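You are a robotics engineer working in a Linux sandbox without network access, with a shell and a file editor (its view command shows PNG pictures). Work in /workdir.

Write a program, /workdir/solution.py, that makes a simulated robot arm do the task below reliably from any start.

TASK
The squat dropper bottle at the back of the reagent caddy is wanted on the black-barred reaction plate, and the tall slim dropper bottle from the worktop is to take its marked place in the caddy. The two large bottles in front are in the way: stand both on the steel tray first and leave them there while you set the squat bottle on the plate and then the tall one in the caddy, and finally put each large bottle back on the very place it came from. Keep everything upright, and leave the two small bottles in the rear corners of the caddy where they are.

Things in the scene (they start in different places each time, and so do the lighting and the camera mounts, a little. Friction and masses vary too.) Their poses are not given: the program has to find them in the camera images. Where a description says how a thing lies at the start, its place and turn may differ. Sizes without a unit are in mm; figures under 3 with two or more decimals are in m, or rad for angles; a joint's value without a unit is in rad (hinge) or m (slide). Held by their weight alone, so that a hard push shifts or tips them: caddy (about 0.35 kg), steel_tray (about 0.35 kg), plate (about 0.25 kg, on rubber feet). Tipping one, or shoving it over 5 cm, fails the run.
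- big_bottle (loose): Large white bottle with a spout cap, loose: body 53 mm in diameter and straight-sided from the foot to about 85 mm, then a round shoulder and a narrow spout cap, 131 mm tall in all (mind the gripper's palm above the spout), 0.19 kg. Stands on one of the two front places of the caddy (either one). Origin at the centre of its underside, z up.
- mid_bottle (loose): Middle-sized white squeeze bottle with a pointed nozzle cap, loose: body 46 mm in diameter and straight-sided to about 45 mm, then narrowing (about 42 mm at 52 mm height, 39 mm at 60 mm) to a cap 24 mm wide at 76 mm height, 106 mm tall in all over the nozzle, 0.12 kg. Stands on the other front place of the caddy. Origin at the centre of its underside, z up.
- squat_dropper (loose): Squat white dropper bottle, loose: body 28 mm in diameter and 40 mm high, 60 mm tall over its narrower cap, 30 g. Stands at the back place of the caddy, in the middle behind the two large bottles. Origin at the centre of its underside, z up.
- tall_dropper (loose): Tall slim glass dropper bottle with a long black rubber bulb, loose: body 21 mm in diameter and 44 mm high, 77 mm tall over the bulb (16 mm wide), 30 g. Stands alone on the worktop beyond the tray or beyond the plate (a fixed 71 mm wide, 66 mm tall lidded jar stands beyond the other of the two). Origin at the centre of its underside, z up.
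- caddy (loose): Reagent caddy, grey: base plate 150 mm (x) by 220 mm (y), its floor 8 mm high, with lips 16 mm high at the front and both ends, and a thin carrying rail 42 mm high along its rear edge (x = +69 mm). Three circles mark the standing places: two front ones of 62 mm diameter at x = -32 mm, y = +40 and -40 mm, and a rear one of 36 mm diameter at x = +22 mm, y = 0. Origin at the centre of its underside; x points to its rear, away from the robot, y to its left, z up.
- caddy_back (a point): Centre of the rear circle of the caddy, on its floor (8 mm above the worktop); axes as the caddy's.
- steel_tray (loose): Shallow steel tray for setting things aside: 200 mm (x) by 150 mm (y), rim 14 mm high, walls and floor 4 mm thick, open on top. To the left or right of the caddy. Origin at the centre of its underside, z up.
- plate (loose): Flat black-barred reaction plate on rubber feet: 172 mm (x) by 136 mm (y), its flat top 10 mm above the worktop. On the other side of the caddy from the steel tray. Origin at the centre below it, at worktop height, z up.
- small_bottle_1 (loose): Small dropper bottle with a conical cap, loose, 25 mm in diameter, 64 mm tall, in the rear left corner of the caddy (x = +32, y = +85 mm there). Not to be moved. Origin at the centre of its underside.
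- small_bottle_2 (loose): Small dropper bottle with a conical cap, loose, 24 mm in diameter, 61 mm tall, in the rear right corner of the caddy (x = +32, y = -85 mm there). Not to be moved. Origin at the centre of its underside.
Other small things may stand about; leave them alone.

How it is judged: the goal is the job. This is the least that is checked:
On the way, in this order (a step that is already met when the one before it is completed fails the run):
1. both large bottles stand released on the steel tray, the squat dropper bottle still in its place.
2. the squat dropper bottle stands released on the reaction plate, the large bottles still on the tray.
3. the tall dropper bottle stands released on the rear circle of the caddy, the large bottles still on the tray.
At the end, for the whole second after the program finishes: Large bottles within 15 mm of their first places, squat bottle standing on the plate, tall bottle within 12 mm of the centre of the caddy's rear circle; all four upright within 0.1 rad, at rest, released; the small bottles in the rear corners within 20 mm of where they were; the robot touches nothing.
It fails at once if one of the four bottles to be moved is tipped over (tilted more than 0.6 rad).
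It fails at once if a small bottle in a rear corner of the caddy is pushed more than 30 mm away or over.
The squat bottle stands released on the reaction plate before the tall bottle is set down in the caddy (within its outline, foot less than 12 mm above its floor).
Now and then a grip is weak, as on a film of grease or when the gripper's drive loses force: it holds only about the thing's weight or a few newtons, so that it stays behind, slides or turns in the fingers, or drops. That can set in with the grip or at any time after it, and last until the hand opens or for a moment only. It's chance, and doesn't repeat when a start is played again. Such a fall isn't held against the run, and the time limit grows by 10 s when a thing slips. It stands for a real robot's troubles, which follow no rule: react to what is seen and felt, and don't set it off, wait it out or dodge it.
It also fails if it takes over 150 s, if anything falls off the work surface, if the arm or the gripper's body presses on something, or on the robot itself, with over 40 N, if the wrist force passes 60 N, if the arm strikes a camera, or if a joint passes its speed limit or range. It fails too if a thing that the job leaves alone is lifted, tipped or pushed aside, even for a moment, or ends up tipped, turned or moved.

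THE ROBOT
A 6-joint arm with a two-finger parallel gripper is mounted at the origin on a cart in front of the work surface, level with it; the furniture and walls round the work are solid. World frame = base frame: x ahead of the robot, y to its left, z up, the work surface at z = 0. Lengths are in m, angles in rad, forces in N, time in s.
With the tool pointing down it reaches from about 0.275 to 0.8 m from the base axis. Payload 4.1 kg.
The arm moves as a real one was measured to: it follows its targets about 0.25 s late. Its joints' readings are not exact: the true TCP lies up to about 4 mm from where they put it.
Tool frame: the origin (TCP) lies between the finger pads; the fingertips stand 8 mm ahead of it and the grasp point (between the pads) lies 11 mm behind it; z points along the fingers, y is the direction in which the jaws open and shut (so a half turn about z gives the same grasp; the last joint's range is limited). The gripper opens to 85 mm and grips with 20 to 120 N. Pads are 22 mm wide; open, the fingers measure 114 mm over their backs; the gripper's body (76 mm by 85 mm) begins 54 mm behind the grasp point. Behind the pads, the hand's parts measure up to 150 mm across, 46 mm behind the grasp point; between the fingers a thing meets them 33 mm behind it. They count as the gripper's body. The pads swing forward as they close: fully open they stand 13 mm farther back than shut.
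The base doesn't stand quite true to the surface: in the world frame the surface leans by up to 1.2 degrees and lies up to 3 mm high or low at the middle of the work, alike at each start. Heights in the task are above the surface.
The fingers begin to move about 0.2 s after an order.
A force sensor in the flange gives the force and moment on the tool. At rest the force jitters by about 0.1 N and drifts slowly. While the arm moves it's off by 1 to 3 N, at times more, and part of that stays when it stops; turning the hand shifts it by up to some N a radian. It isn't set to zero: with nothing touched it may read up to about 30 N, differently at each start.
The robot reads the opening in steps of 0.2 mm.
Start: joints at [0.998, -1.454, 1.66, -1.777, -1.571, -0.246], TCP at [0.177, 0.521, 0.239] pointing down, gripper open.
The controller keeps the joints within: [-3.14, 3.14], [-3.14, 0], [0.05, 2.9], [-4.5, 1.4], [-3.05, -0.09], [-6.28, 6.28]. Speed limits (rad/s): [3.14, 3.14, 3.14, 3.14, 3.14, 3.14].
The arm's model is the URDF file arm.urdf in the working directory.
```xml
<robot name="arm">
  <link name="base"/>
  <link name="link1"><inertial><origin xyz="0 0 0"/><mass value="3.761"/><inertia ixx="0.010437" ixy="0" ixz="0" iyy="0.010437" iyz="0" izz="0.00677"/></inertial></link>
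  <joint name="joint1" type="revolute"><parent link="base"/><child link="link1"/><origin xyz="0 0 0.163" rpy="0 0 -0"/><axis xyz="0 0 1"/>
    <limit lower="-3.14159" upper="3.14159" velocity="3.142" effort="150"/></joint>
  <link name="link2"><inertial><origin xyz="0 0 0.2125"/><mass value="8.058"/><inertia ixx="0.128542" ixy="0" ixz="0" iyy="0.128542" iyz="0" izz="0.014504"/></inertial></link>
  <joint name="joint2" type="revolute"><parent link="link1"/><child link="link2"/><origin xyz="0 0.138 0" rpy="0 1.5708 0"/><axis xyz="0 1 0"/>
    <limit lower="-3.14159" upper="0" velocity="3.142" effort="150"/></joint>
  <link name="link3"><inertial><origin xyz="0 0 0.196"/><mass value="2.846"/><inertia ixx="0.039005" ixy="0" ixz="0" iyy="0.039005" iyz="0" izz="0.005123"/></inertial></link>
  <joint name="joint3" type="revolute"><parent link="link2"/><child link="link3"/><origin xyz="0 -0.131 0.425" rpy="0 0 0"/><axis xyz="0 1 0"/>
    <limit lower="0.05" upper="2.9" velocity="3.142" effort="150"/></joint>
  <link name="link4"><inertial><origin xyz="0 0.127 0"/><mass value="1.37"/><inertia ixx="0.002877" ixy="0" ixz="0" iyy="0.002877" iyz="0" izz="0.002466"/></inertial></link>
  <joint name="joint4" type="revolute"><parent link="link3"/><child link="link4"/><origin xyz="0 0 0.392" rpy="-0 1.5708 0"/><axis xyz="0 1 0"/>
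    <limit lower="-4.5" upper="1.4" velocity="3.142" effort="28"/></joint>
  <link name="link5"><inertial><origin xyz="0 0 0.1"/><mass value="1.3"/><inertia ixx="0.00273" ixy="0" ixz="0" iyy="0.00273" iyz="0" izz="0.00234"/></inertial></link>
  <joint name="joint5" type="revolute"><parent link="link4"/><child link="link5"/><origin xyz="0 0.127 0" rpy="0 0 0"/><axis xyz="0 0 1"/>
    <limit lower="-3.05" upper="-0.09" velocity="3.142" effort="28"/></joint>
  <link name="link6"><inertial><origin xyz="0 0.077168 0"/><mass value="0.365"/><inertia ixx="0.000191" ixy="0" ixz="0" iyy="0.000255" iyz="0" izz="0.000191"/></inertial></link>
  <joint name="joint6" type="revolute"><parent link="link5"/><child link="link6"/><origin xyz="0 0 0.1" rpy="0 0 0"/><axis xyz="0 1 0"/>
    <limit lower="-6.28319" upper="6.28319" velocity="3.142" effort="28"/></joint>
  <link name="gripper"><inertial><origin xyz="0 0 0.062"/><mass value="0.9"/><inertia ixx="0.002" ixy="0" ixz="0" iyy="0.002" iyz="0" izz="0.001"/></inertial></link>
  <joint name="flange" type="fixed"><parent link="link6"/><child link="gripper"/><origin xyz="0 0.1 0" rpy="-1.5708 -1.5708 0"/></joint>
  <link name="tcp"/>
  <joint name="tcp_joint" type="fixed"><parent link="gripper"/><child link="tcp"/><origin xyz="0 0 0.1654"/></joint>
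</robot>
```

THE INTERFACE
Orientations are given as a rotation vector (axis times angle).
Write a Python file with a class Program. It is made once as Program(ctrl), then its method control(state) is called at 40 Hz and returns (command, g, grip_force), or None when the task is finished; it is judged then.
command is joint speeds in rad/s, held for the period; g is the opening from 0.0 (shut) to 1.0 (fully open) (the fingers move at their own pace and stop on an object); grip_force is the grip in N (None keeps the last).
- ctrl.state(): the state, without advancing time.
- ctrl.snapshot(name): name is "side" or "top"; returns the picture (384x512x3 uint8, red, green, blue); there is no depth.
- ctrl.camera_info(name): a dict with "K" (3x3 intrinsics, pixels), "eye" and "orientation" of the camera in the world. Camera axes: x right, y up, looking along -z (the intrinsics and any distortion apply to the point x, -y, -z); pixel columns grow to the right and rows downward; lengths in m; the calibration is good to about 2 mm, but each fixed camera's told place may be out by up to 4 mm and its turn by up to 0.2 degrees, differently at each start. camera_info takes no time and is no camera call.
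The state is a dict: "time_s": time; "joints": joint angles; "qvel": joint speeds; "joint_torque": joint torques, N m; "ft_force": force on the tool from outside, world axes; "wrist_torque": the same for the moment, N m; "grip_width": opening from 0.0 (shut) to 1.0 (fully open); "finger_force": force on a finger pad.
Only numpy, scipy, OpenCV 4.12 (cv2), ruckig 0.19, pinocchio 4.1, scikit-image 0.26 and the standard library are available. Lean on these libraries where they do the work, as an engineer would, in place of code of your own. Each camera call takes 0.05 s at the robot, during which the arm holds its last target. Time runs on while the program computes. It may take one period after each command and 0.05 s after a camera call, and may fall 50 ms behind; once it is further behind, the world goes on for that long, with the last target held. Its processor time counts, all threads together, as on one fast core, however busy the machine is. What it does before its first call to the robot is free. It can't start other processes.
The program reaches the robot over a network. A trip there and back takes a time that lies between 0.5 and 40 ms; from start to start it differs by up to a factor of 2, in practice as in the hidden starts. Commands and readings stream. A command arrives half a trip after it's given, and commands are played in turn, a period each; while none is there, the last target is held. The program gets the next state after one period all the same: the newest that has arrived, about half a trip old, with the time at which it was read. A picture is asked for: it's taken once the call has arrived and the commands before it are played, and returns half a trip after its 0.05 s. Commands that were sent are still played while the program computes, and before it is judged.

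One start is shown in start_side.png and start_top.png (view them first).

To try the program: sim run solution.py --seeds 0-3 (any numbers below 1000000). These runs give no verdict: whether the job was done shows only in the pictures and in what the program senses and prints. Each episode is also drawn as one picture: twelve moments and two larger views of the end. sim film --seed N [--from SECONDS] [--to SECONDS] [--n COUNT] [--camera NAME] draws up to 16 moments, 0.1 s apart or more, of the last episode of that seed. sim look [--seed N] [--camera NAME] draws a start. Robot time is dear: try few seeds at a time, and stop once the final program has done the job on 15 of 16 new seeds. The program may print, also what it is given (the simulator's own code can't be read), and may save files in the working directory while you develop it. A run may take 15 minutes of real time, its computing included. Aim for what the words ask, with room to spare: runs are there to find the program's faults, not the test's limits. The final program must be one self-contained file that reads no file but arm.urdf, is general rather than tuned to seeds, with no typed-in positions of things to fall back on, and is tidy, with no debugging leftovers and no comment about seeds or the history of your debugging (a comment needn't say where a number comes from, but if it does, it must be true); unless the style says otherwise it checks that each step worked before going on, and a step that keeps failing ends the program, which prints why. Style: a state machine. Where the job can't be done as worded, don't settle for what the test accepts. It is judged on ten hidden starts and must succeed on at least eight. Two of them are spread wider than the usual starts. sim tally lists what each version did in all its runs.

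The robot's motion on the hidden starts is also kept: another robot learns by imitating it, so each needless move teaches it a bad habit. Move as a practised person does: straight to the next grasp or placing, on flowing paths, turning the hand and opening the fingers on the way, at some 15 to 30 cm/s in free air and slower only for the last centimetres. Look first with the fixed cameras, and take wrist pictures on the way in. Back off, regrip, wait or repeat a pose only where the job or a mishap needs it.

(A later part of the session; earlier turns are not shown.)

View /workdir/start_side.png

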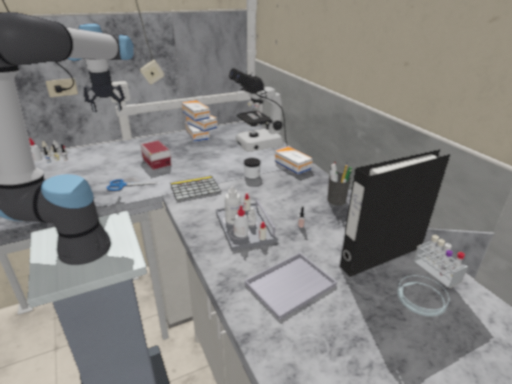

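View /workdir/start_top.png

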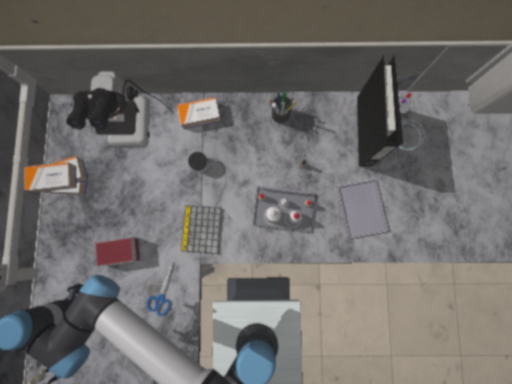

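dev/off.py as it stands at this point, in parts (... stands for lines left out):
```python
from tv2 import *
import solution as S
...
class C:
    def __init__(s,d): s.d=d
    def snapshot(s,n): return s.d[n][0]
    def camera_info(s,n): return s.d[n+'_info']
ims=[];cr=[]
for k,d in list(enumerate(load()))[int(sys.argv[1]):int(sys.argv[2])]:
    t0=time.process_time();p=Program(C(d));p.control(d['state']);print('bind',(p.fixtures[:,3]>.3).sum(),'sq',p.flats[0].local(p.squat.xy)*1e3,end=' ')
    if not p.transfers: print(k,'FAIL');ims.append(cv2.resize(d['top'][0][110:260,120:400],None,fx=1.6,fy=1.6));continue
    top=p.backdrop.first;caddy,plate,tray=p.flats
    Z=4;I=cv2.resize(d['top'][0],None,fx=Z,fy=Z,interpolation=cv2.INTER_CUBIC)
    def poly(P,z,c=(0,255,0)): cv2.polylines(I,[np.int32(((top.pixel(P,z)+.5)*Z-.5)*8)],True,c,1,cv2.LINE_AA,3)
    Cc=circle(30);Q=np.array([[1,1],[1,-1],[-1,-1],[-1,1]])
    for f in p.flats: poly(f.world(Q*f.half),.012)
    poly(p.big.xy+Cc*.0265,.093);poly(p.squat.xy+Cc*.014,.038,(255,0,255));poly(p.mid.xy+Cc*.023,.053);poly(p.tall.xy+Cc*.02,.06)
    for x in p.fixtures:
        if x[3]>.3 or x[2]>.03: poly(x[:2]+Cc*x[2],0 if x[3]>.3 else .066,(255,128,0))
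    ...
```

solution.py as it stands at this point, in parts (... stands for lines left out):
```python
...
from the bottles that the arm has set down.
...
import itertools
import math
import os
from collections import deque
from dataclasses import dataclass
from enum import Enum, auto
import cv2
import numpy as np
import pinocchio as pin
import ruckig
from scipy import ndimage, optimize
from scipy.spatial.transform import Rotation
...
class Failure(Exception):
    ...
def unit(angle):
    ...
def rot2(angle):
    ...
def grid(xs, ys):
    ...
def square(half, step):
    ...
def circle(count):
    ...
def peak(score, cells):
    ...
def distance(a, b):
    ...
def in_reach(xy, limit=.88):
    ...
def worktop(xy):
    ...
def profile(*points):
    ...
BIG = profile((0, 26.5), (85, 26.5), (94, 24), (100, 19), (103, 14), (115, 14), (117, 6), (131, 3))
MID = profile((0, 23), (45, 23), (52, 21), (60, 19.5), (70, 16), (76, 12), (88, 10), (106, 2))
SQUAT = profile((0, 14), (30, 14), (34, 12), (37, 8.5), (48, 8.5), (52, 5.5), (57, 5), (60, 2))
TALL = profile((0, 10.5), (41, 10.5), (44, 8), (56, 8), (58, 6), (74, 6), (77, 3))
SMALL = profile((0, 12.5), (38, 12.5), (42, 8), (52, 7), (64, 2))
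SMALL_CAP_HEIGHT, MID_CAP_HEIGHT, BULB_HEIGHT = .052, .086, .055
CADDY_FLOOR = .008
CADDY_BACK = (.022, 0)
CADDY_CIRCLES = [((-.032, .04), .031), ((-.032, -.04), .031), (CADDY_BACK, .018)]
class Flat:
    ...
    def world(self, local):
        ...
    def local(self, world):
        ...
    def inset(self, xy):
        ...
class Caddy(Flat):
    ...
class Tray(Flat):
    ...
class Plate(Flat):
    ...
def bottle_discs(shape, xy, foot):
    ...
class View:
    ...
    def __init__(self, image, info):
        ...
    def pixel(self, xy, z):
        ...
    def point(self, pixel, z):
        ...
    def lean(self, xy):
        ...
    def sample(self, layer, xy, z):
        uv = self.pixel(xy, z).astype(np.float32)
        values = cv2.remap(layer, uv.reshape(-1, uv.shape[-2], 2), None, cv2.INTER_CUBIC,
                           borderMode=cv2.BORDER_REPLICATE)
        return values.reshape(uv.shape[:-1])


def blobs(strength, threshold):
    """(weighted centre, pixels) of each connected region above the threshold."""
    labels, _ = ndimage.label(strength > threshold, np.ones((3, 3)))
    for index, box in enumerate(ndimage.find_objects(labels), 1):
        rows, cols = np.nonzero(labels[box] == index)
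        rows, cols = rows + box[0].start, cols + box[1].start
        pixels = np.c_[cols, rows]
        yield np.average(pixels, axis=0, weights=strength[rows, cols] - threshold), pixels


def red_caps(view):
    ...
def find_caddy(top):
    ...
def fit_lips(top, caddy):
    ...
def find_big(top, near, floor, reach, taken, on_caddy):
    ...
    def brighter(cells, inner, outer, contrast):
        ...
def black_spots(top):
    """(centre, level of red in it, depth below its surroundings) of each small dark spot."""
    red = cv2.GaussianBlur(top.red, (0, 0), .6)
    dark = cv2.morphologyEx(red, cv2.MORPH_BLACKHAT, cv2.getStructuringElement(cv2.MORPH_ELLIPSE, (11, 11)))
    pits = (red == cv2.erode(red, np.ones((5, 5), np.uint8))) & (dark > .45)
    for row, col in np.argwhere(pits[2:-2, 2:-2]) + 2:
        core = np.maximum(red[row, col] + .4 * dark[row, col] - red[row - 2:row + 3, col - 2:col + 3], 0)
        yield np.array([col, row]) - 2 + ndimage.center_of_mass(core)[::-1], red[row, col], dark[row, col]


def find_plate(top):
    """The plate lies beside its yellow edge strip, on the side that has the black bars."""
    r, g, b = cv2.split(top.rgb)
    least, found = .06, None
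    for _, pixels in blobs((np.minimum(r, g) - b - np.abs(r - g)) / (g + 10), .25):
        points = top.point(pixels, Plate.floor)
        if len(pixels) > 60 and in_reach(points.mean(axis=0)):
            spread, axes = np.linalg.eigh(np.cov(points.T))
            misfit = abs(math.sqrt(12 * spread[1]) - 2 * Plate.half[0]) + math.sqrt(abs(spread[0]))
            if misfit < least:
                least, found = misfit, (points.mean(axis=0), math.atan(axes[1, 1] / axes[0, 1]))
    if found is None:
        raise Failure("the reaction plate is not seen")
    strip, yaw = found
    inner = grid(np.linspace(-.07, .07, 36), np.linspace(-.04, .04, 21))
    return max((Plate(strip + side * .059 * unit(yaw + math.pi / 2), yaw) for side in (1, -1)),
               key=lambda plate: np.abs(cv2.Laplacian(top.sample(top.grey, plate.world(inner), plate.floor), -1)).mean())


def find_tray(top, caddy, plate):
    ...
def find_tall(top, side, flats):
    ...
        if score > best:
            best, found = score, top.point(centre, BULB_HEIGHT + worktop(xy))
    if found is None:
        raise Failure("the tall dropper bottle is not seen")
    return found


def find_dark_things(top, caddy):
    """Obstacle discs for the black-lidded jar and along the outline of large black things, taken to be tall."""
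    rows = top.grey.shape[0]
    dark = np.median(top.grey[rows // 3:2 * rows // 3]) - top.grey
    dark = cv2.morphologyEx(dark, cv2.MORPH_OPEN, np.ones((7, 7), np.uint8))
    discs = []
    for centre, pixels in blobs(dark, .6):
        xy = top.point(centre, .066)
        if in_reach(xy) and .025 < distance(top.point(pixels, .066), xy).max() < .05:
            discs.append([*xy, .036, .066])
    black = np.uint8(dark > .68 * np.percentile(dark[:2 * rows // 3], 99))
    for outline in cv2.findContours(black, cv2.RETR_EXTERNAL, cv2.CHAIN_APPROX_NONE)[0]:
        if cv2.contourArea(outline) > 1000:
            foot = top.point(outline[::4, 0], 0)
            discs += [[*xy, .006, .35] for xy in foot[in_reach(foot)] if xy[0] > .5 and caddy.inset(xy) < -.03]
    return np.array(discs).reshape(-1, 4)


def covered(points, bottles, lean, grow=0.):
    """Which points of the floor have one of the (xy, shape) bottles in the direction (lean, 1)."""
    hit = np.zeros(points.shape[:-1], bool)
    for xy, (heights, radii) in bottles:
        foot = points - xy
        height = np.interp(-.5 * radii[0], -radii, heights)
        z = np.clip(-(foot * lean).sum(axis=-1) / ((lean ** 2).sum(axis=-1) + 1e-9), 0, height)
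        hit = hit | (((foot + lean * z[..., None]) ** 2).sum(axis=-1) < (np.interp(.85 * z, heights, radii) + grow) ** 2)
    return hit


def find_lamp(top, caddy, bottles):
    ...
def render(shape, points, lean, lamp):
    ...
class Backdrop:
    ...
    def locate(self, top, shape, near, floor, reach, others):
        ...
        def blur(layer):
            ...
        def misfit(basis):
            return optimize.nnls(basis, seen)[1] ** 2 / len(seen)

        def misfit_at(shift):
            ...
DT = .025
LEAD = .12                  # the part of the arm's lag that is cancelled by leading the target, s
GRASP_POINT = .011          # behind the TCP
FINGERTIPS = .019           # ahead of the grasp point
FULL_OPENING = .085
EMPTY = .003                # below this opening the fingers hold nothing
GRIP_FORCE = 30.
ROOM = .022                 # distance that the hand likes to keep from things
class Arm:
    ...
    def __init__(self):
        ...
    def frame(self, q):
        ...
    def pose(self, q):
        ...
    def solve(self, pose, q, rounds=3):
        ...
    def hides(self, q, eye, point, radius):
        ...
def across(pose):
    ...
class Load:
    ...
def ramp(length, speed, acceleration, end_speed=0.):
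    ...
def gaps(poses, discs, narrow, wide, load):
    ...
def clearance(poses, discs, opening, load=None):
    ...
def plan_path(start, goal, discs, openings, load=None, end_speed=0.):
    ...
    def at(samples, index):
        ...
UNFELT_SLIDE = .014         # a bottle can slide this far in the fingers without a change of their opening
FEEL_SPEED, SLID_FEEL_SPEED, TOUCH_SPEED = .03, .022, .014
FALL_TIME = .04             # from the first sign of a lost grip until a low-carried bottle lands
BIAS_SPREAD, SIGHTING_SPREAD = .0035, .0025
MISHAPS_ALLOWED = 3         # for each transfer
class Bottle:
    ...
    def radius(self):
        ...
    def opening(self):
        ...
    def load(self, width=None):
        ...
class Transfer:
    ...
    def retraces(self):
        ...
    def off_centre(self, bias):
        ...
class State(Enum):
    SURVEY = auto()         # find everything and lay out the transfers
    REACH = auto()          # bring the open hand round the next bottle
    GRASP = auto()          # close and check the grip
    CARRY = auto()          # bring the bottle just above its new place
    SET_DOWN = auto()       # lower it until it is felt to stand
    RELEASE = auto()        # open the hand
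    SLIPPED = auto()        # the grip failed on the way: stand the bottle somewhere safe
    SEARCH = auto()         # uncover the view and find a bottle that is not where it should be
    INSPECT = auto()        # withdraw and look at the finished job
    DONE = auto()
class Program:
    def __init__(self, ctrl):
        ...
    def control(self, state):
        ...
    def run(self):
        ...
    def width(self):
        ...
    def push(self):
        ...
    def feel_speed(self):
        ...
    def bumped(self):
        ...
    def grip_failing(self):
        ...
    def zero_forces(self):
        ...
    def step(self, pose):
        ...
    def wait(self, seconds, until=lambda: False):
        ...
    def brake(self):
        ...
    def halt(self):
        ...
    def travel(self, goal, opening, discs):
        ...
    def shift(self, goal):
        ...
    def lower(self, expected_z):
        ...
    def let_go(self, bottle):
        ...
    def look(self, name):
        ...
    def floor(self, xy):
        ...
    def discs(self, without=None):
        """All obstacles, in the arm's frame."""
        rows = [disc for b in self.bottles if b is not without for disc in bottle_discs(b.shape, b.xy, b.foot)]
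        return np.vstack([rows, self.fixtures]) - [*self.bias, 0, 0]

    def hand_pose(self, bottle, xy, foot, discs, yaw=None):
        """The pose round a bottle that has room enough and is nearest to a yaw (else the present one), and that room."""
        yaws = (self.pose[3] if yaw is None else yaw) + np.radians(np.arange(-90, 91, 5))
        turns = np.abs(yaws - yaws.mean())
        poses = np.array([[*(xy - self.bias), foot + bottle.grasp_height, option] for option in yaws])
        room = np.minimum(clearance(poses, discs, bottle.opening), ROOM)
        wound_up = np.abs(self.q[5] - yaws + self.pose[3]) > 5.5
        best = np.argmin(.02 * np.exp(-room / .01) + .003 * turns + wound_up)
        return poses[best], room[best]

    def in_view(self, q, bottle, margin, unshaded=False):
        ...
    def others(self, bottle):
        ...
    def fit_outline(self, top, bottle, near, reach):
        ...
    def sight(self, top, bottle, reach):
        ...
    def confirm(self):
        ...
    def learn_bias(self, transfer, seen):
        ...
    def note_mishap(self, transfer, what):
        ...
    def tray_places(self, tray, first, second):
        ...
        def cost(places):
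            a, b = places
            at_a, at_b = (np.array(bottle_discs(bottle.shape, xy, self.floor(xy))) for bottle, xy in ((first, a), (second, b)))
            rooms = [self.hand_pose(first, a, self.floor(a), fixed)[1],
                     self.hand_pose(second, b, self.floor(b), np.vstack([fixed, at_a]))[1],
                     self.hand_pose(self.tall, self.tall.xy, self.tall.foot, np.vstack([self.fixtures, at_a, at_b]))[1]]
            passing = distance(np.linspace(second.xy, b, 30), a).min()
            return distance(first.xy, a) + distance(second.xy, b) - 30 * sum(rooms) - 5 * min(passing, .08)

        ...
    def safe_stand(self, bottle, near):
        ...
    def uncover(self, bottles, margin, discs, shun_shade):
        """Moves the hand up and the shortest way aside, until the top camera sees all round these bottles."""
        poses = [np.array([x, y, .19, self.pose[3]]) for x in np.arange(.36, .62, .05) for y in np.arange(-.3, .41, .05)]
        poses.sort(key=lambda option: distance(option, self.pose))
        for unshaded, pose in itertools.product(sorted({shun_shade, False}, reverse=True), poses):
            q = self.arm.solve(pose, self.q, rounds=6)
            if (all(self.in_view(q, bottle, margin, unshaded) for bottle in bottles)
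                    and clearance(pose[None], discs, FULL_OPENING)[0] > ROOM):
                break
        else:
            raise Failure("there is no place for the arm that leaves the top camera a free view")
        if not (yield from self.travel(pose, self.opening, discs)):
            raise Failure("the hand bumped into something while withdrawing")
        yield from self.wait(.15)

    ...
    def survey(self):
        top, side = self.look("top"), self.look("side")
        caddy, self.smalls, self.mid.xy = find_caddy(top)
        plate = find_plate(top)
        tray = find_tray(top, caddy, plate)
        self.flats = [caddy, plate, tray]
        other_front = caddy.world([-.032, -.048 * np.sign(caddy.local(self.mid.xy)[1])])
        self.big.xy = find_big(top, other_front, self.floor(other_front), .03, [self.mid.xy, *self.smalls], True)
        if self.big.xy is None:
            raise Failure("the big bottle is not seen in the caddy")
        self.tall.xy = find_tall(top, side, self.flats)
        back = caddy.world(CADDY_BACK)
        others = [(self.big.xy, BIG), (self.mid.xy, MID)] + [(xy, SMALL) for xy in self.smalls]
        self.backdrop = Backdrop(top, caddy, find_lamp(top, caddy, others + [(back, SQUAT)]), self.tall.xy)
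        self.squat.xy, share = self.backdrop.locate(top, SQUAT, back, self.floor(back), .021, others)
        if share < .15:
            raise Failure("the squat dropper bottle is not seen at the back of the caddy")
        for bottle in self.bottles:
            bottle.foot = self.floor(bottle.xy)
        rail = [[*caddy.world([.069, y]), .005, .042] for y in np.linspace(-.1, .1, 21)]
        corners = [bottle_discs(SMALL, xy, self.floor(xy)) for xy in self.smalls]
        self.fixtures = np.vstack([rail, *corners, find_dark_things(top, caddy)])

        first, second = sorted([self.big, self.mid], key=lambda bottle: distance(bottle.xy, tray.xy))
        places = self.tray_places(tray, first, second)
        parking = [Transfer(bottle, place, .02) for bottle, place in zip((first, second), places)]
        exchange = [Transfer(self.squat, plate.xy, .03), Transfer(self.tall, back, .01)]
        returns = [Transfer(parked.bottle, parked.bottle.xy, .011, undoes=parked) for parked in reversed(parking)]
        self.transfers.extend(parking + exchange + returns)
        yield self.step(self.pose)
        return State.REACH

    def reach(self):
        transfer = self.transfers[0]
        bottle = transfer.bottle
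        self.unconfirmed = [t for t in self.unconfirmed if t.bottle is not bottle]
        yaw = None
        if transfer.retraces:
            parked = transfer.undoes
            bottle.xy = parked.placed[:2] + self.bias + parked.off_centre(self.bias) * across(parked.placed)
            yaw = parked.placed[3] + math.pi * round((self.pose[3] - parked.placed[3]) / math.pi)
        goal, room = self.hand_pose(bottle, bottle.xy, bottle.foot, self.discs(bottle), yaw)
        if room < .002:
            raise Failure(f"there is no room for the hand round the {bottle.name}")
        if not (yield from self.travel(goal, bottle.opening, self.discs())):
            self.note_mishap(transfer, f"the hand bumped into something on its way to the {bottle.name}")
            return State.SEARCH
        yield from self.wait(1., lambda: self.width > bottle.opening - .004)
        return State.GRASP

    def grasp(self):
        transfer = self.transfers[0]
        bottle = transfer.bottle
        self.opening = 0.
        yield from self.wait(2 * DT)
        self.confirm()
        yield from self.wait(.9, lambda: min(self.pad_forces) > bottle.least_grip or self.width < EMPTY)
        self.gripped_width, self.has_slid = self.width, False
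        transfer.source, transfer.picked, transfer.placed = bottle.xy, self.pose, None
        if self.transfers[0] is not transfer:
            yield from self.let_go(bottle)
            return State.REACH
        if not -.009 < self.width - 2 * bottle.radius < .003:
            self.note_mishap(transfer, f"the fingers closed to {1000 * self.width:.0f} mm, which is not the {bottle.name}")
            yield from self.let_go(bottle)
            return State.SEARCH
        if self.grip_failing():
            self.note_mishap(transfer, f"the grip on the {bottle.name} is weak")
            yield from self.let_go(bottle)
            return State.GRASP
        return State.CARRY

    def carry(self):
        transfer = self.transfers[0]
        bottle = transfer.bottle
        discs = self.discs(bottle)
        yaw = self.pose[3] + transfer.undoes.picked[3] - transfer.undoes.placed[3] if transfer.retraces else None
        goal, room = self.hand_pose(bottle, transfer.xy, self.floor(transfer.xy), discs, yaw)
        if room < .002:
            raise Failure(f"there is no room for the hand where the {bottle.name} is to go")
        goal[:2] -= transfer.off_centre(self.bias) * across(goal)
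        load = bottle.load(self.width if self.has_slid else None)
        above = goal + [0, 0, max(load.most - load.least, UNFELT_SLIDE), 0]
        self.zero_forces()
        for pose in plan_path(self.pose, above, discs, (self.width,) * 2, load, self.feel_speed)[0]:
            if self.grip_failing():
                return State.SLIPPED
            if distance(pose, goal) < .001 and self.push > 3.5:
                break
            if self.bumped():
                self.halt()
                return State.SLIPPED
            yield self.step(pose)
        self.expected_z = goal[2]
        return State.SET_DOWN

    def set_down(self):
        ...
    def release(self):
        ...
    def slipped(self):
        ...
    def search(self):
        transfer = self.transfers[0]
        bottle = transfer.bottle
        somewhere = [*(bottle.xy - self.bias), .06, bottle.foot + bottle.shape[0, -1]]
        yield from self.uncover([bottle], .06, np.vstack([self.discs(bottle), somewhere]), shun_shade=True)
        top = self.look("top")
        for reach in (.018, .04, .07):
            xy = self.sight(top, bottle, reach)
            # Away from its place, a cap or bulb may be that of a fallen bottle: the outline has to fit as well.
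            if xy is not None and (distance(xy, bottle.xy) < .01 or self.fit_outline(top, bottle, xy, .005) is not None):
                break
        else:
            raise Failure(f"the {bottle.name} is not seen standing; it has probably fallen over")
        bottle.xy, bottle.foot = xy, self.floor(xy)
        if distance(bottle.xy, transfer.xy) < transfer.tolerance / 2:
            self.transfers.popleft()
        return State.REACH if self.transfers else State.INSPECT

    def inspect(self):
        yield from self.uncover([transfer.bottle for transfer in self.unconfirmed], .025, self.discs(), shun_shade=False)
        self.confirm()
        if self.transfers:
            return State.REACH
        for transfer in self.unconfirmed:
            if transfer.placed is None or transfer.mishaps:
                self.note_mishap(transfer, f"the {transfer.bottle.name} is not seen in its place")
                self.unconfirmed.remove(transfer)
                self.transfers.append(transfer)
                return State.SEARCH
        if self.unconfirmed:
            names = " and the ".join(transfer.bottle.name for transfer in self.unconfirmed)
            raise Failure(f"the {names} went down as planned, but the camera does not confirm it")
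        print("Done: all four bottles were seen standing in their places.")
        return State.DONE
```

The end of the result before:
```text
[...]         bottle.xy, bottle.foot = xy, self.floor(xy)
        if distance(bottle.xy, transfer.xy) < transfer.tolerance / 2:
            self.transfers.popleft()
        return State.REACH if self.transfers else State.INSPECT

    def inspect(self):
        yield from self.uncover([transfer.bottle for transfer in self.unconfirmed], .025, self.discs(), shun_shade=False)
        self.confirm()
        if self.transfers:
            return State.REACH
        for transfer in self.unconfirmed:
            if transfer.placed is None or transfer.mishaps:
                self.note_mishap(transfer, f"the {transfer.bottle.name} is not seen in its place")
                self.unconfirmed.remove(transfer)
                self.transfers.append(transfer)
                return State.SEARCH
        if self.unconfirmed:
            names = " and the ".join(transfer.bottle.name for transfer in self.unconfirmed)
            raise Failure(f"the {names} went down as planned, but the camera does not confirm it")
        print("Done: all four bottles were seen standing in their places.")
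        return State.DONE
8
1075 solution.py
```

```bash
cd /workdir; python3 - <<'E'
s=open('solution.py').read()
def rep(a,b,n=1):
    global s
    assert s.count(a)==n,(a,s.count(a)); s=s.replace(a,b)
def between(a,b,new):
    global s
    i=s.index(a);j=s.index(b,i); s=s[:i]+new+s[j:]
between("def find_dark_things","def covered",'''def find_jar(top, flats, tall_xy):
    """Obstacle discs for the black-lidded jar, and for anything else as dark, round and large."""
    core = cv2.erode(cv2.morphologyEx(top.grey, cv2.MORPH_BLACKHAT, disc(29)), disc(13))
    lids = [(core[pixels[:, 1], pixels[:, 0]].max(), top.point(centre, .066)) for centre, pixels in blobs(core, .3)]
    lids = [(depth, xy) for depth, xy in lids
            if in_reach(xy) and distance(xy, tall_xy) > .06 and all(flat.inset(xy) < -.02 for flat in flats)]
    darkest = max((depth for depth, _ in lids), default=0)
    return np.array([[*xy, .038, .066] for depth, xy in lids if depth > .7 * darkest]).reshape(-1, 4)


def find_black_furniture(top, caddy):
    """Obstacle discs along the outline of large black things, such as a binder, which are taken to be tall."""
    rows = top.grey.shape[0]
    dark = np.median(top.grey[rows // 3:2 * rows // 3]) - top.grey
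    dark = cv2.morphologyEx(dark, cv2.MORPH_OPEN, np.ones((7, 7), np.uint8))
    black = np.uint8(dark > .68 * np.percentile(dark[:2 * rows // 3], 99))
    discs = []
    for outline in cv2.findContours(black, cv2.RETR_EXTERNAL, cv2.CHAIN_APPROX_NONE)[0]:
        if cv2.contourArea(outline) > 1000:
            foot = top.point(outline[::4, 0], 0)
            discs += [[*xy, .006, .35] for xy in foot[in_reach(foot)] if xy[0] > .5 and caddy.inset(xy) < -.03]
    return np.array(discs).reshape(-1, 4)


''')
rep("def blobs(",'''def disc(size):
    return cv2.getStructuringElement(cv2.MORPH_ELLIPSE, (size, size))


def blobs(''')
rep("cv2.MORPH_BLACKHAT, cv2.getStructuringElement(cv2.MORPH_ELLIPSE, (11, 11)))","cv2.MORPH_BLACKHAT, disc(11))")
rep("rows = [disc for b in self.bottles if b is not without for disc in","rows = [row for b in self.bottles if b is not without for row in")
rep("np.vstack([rail, *corners, find_dark_things(top, caddy)])","np.vstack([rail, *corners, find_jar(top, self.flats, self.tall.xy),\n                                   find_black_furniture(top, caddy)])")
rep("optimize.nnls(basis, seen)","optimize.nnls(basis, seen, maxiter=300)")
rep("self.travel(pose, self.opening, discs)","self.travel(pose, self.opening or bottles[0].opening, discs)")
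rep("if room < .002:","if room <= 0:",2)
rep('''            at_a, at_b = (np.array(bottle_discs(bottle.shape, xy, self.floor(xy))) for bottle, xy in ((first, a), (second, b)))
''','''            at_a, at_b = bottle_discs(first.shape, a, self.floor(a)), bottle_discs(second.shape, b, self.floor(b))
''')
rep('''        poses = [np.array([x, y, .19, self.pose[3]]) for x in np.arange(.36, .62, .05) for y in np.arange(-.3, .41, .05)]
        poses.sort(key=lambda option: distance(option, self.pose))
        for unshaded, pose in itertools.product(sorted({shun_shade, False}, reverse=True), poses):
''','''        places = grid(np.arange(.36, .62, .05), np.arange(-.3, .41, .05)).reshape(-1, 2)
        poses = [np.array([*xy, .19, self.pose[3]]) for xy in places[np.argsort(distance(places, self.pose))]]
        for unshaded, pose in itertools.product((True, False) if shun_shade else (False,), poses):
''')
rep('''f"the fingers closed to {1000 * self.width:.0f} mm, which is not the {bottle.name}"''','''f"the fingers missed the {bottle.name} ({1000 * self.width:.0f} mm apart)"''')
rep("            if xy is not None and (distance(xy, bottle.xy) < .01 or self.fit_outline(top, bottle, xy, .005) is not None):\n","            if xy is not None and (distance(xy, bottle.xy) < .01\n                                   or self.fit_outline(top, bottle, xy, .005) is not None):\n")
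rep("self.uncover([transfer.bottle for transfer in self.unconfirmed], .025","self.uncover([t.bottle for t in self.unconfirmed], .025")
rep('"""The pose round a bottle that has room enough and is nearest to a yaw (else the present one), and that room."""','"""The pose round a bottle with good room and little turning from a yaw (or the present one), and that room."""')
rep('''    return max((Plate(strip + side * .059 * unit(yaw + math.pi / 2), yaw) for side in (1, -1)),
               key=lambda plate: np.abs(cv2.Laplacian(top.sample(top.grey, plate.world(inner), plate.floor), -1)).mean())
''','''
    def barred(plate):
        return np.abs(cv2.Laplacian(top.sample(top.grey, plate.world(inner), plate.floor), -1)).mean()

    return max((Plate(strip + side * .059 * unit(yaw + math.pi / 2), yaw) for side in (1, -1)), key=barred)
''')
rep("        hit = hit | (((foot + lean * z[..., None]) ** 2).sum(axis=-1) < (np.interp(.85 * z, heights, radii) + grow) ** 2)","        radius = np.interp(.85 * z, heights, radii) + grow\n        hit = hit | (((foot + lean * z[..., None]) ** 2).sum(axis=-1) < radius ** 2)")
open('solution.py','w').write(s)
E
awk 'length>120' solution.py; cd dev; python3 off.py 0 64 | awk '{print $(NF-10),$(NF-8),$(NF-7),$(NF-6)}' | tr '\n' ';'; sed -i "s/G(ims,5)/G([cv2.resize(i,None,fx=.62,fy=.62,interpolation=cv2.INTER_AREA) for i in ims],7)/; s/c,1,cv2.LINE_AA/c,4 if c[1]==128 else 2,cv2.LINE_AA/" off.py; python3 off.py 0 64 >/dev/null
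```

View /workdir/pics/o.png

```text
7 z 183 rad;13 z 176 rad;14 z 176 rad;14 z 195 rad;12 z 195 rad;9 z 181 rad;10 z 181 rad;12 z 195 rad;12 z 182 rad;9 z 180 rad;14 z 181 rad;9 z 181 rad;13 z 183 rad;8 z 182 rad;9 z 195 rad;9 z 181 rad;11 z 182 rad;14 z 183 rad;12 z 194 rad;11 z 182 rad;10 z 189 rad;14 z 176 rad;13 z 181 rad;14 z 185 rad;7 z 185 rad;14 z 182 rad;12 z 179 rad;11 z 181 rad;13 z 180 rad;10 z 180 rad;12 z 176 rad;7 z 177 rad;10 z 183 rad;10 z 182 rad;10 z 183 rad;14 z 182 rad;12 z 182 rad;12 z 182 rad;13 z 182 rad;13 z 182 rad;12 z 195 rad;8 z 176 rad;10 z 179 rad;11 z 182 rad;8 z 176 rad;11 z 181 rad;8 z 181 rad;14 z 182 rad;12 z 177 rad;10 z 183 rad;11 z 182 rad;9 z 181 rad;14 z 182 rad;11 z 189 rad;14 z 182 rad;14 z 183 rad;11 z 180 rad;7 z 175 rad;10 z 180 rad;14 z 185 rad;12 z 175 rad;10 z 176 rad;13 z 175 rad;14 z 180 rad;
```

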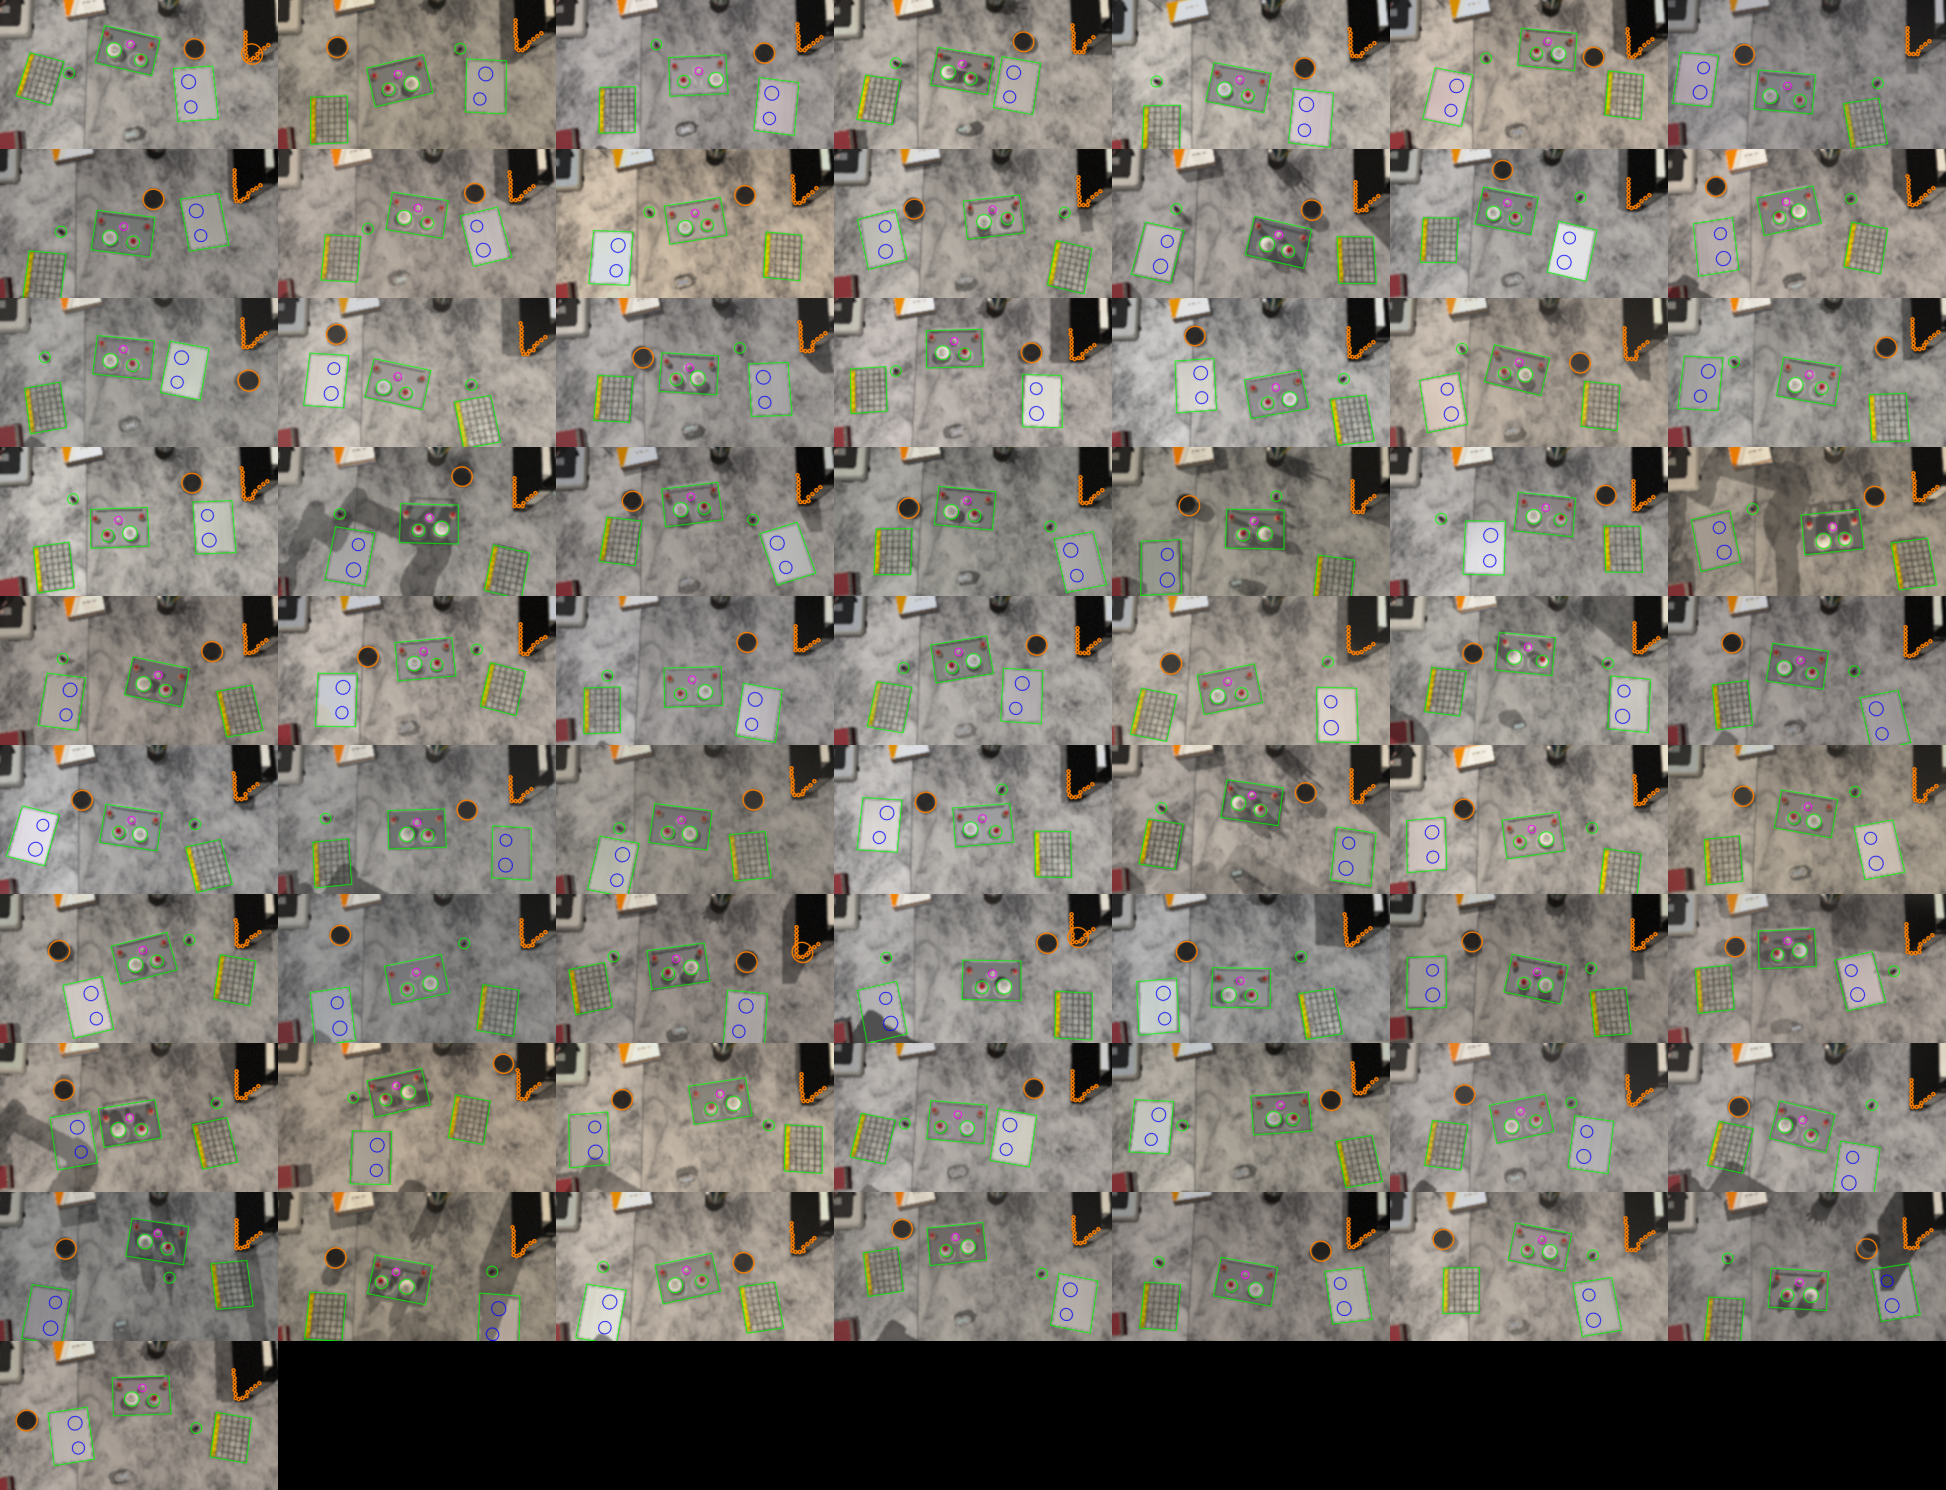

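```bash
cd /workdir; sim run solution.py --seeds 500-507; sim tally | tail -2
```

```text
seed 500: ran (44.87 s, 0.17 s of it while the program computed)
  peaks (forces smoothed over 0.04 s; joint_speed as a share of its limit): {'wrist_N': 16.79, 'joint_speed': 0.24}
  printed:
    Done: all four bottles were seen standing in their places.
seed 501: ran (37.7 s, 0.38 s of it while the program computed)
  peaks (forces smoothed over 0.04 s; joint_speed as a share of its limit): {'wrist_N': 21.71, 'joint_speed': 0.51}
  printed:
    Done: all four bottles were seen standing in their places.
seed 502: ran (37.84 s, 0.21 s of it while the program computed)
  peaks (forces smoothed over 0.04 s; joint_speed as a share of its limit): {'wrist_N': 22.09, 'joint_speed': 0.26}
  printed:
    Done: all four bottles were seen standing in their places.
seed 503: ran (41.23 s, 0.12 s of it while the program computed)
  peaks (forces smoothed over 0.04 s; joint_speed as a share of its limit): {'wrist_N': 20.72, 'joint_speed': 0.33}
  printed:
    Done: all four bottles were seen standing in their places.
seed 504: ran (44.03 s, 0.21 s of it while the program computed)
  peaks (forces smoothed over 0.04 s; joint_speed as a share of its limit): {'wrist_N': 18.18, 'joint_speed': 0.25}
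  printed:
    16.3 s: the squat dropper bottle is slipping
    Done: all four bottles were seen standing in their places.
seed 505: ran (41.13 s, 0.22 s of it while the program computed)
  peaks (forces smoothed over 0.04 s; joint_speed as a share of its limit): {'wrist_N': 18.47, 'joint_speed': 0.26}
  printed:
    Done: all four bottles were seen standing in their places.
seed 506: ran (42.0 s, 0.22 s of it while the program computed)
  peaks (forces smoothed over 0.04 s; joint_speed as a share of its limit): {'wrist_N': 18.96, 'joint_speed': 0.29}
  printed:
    Done: all four bottles were seen standing in their places.
seed 507: ran (41.33 s, 0.28 s of it while the program computed)
  peaks (forces smoothed over 0.04 s; joint_speed as a share of its limit): {'wrist_N': 18.17, 'joint_speed': 0.39}
  printed:
    Done: all four bottles were seen standing in their places.
seed 500 drawn, picture: /workdir/pics/film_115_500.png
seed 501 drawn, picture: /workdir/pics/film_115_501.png
seed 502 drawn, picture: /workdir/pics/film_115_502.png
seed 503 drawn, picture: /workdir/pics/film_115_503.png
seed 504 drawn, picture: /workdir/pics/film_115_504.png
seed 505 drawn, picture: /workdir/pics/film_115_505.png
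seed 506 drawn, picture: /workdir/pics/film_115_506.png
seed 507 drawn, picture: /workdir/pics/film_115_507.png
8 run
version 17, dev/i3.py: 2 runs, on seeds 23-24; peak wrist force 20 N, highest fall 12 mm, largest shift of a thing to be left alone 332 mm
version 18, solution.py as it stands: 8 runs, on seeds 500-507; peak wrist force 22 N, highest fall 0 mm, largest shift of a thing to be left alone 4 mm
```

```bash
cd /workdir; sim run solution.py --seeds 508-515 | grep -v drawn; sim tally | tail -1; python3 -c "
import cv2,glob,numpy as np
ims=[]
for s in range(500,516):
    I=cv2.imread(sorted(glob.glob('pics/film_*_%d.png'%s))[-1])[675:]
    a=cv2.resize(I[130:310,150:450],None,fx=1.8,fy=1.8,interpolation=cv2.INTER_CUBIC);cv2.putText(a,str(s),(4,18),0,.6,(0,255,255),2);ims.append(a)
cv2.imwrite('pics/ends.png',np.vstack([np.hstack(ims[i:i+4]) for i in range(0,16,4)]))"
```

View /workdir/pics/ends.png

```text
seed 508: ran (41.07 s, 0.28 s of it while the program computed)
  peaks (forces smoothed over 0.04 s; joint_speed as a share of its limit): {'wrist_N': 16.91, 'joint_speed': 0.38}
  printed:
    Done: all four bottles were seen standing in their places.
seed 509: ran (42.03 s, 0.28 s of it while the program computed)
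  peaks (forces smoothed over 0.04 s; joint_speed as a share of its limit): {'wrist_N': 15.36, 'joint_speed': 0.35}
  printed:
    Done: all four bottles were seen standing in their places.
seed 510: ran (46.2 s, 0.22 s of it while the program computed)
  peaks (forces smoothed over 0.04 s; joint_speed as a share of its limit): {'wrist_N': 17.3, 'joint_speed': 0.41}
  printed:
    Done: all four bottles were seen standing in their places.
seed 511: ran (41.28 s, 0.3 s of it while the program computed)
  peaks (forces smoothed over 0.04 s; joint_speed as a share of its limit): {'wrist_N': 18.1, 'joint_speed': 0.24}
  printed:
    Done: all four bottles were seen standing in their places.
seed 512: ran (39.34 s, 0.31 s of it while the program computed)
  peaks (forces smoothed over 0.04 s; joint_speed as a share of its limit): {'wrist_N': 21.35, 'joint_speed': 0.41}
  printed:
    Done: all four bottles were seen standing in their places.
seed 513: ran (40.54 s, 0.27 s of it while the program computed)
  peaks (forces smoothed over 0.04 s; joint_speed as a share of its limit): {'wrist_N': 15.66, 'joint_speed': 0.42}
  printed:
    Done: all four bottles were seen standing in their places.
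seed 514: ran (43.98 s, 0.21 s of it while the program computed)
  peaks (forces smoothed over 0.04 s; joint_speed as a share of its limit): {'wrist_N': 18.26, 'joint_speed': 0.34}
  printed:
    Done: all four bottles were seen standing in their places.
seed 515: ran (38.99 s, 0.28 s of it while the program computed)
  peaks (forces smoothed over 0.04 s; joint_speed as a share of its limit): {'wrist_N': 20.41, 'joint_speed': 0.5}
  printed:
    Done: all four bottles were seen standing in their places.
8 run
version 18, solution.py as it stands: 16 runs, on seeds 500-515; peak wrist force 22 N, highest fall 0 mm, largest shift of a thing to be left alone 6 mm
```

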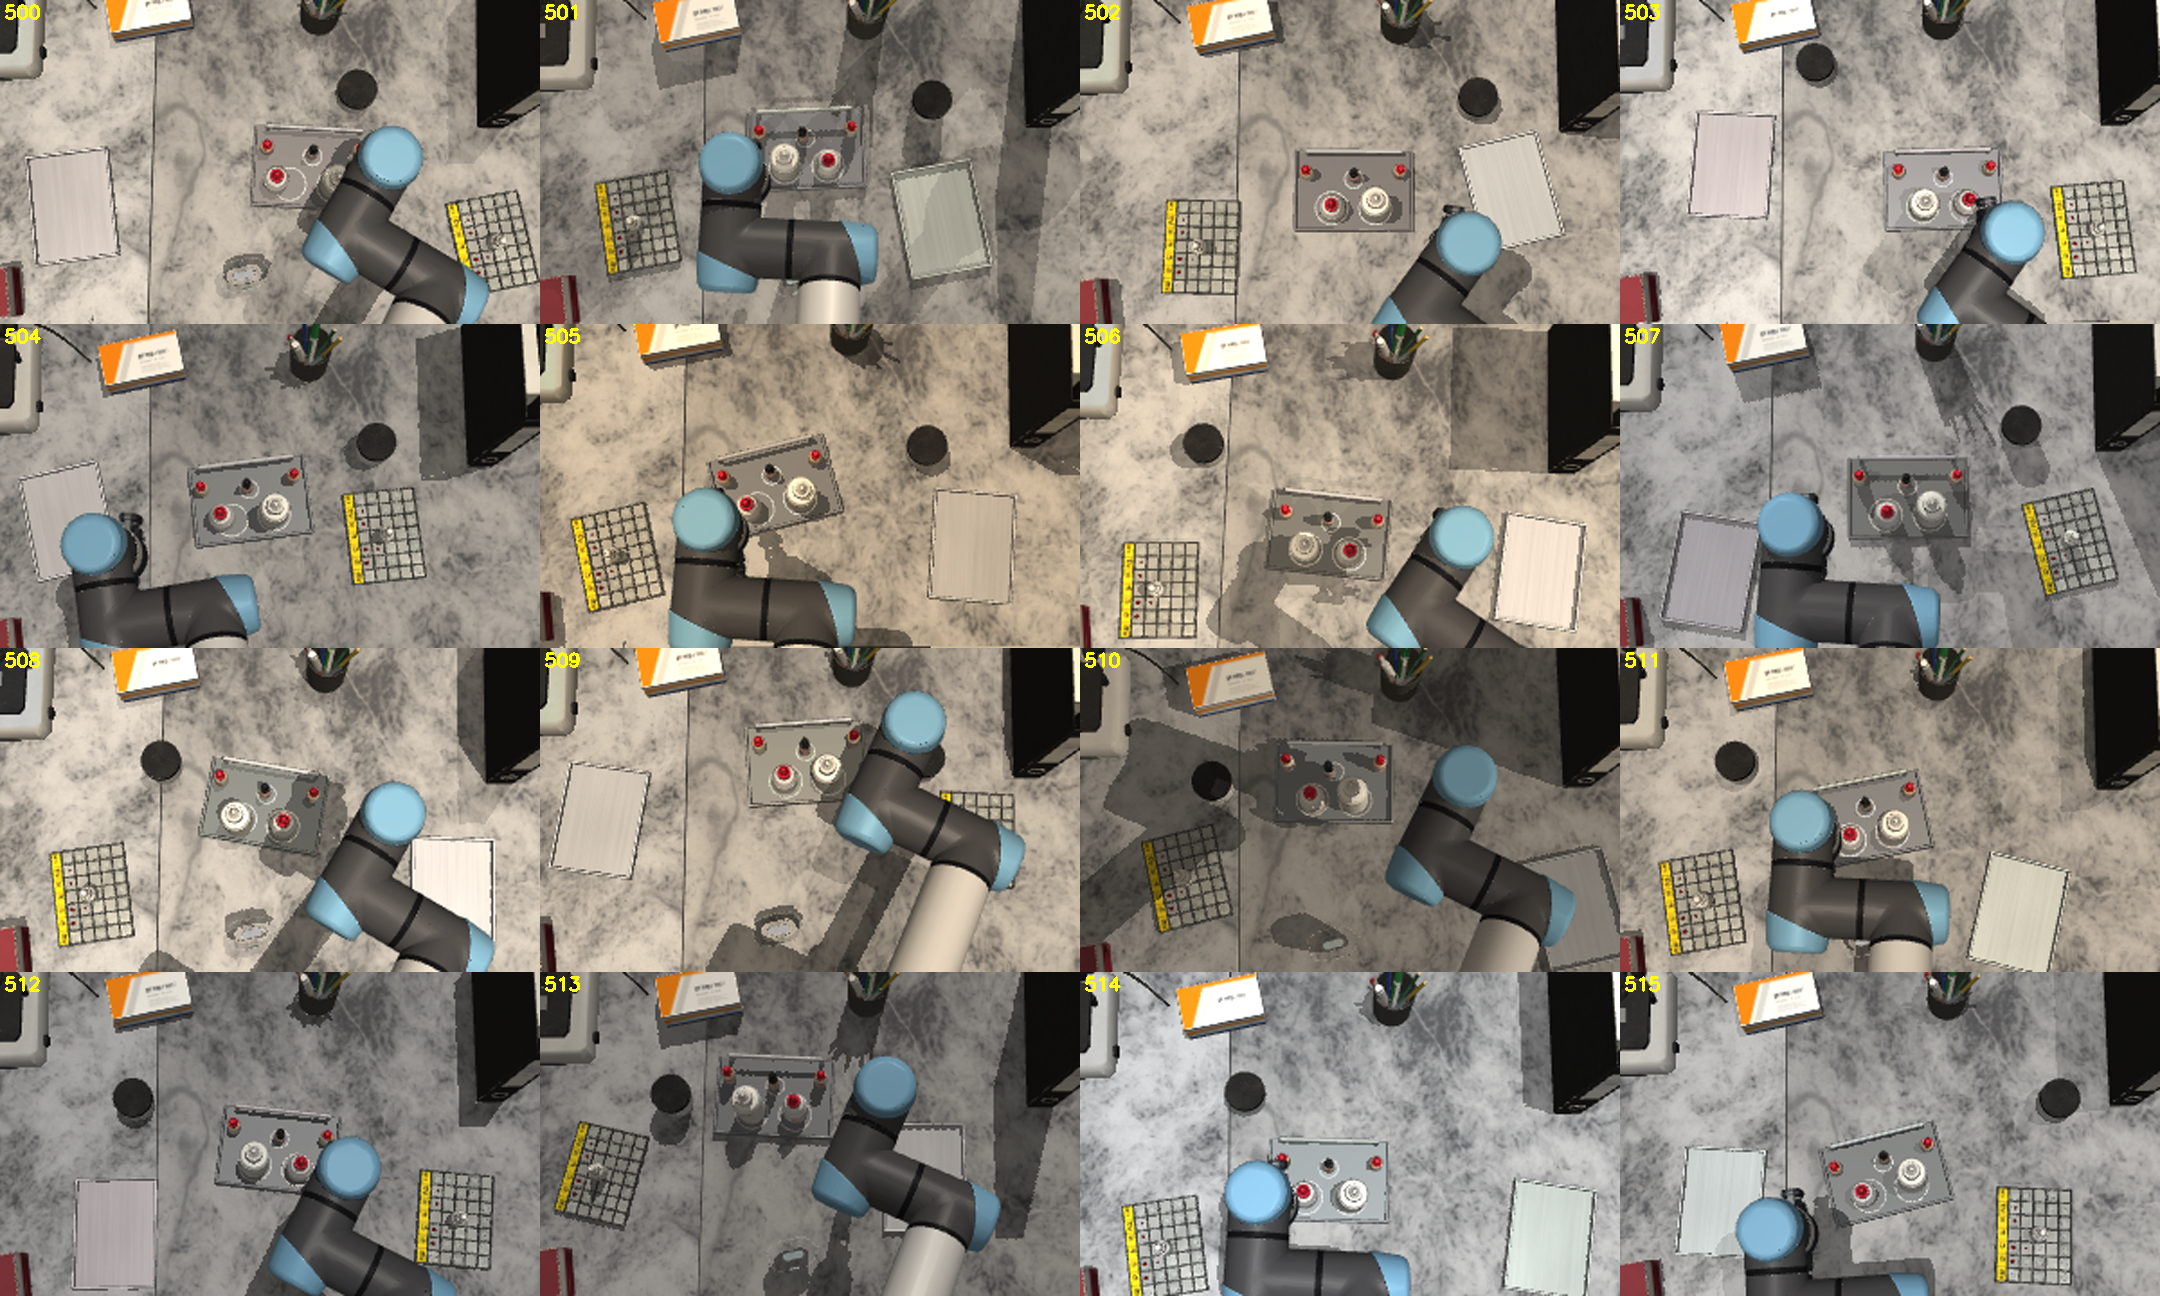

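View /workdir/pics/film_123_509.png

```bash
cd /workdir; ls pics/*509*; grep -n -i -E "seed|DEV|pickle|debug|print\(" solution.py; python3 - <<'E'
import re,ast
s=open('solution.py').read();t=ast.parse(s)
names={n.name for n in ast.walk(t) if isinstance(n,(ast.FunctionDef,ast.ClassDef))}|{n.id for n in ast.walk(t) if isinstance(n,ast.Name)}|{a.asname or a.name for n in ast.walk(t) if isinstance(n,(ast.Import,ast.ImportFrom)) for a in n.names}
print([n for n in names if len(re.findall(r'\b'+n+r'\b',s))<2])
E
```

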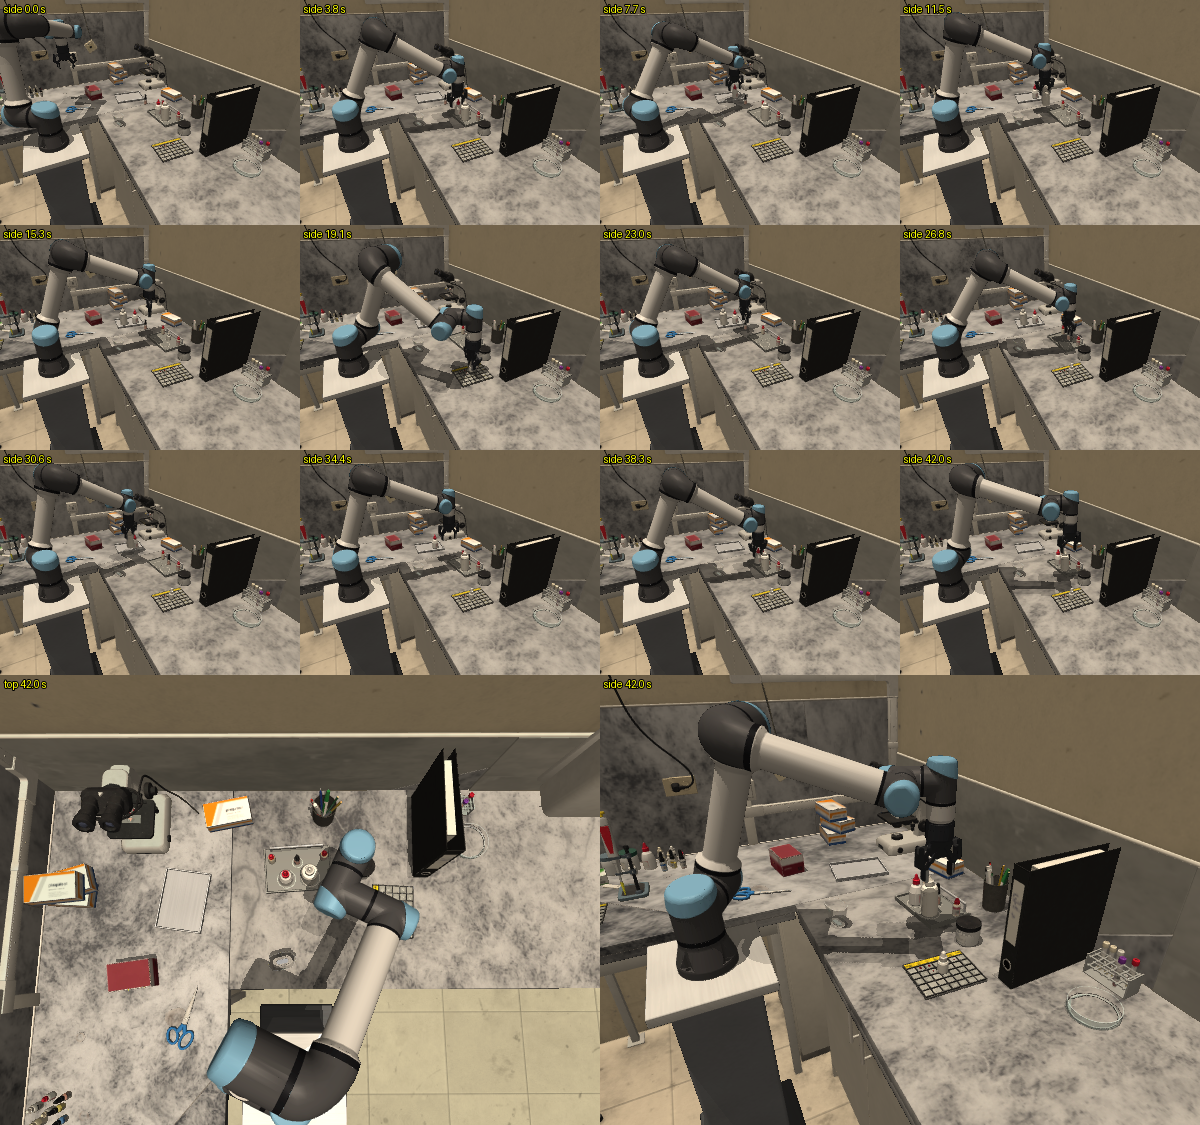

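```text
pics/film_123_509.png
677:            print(f"Stopped in state {self.phase.name}: {failure}")
858:        print(f"{self.state['time_s']:.1f} s: {what}")
1090:        print("Done: all four bottles were seen standing in their places.")
['search', 'slipped', 'inspect', 'Program', 'Exception', 'globals', 'str', 'set_down', 'release', 'carry', 'list', 'enumerate', 'bool', 'survey', 'reversed', 'int', 'getattr', 'control']
```

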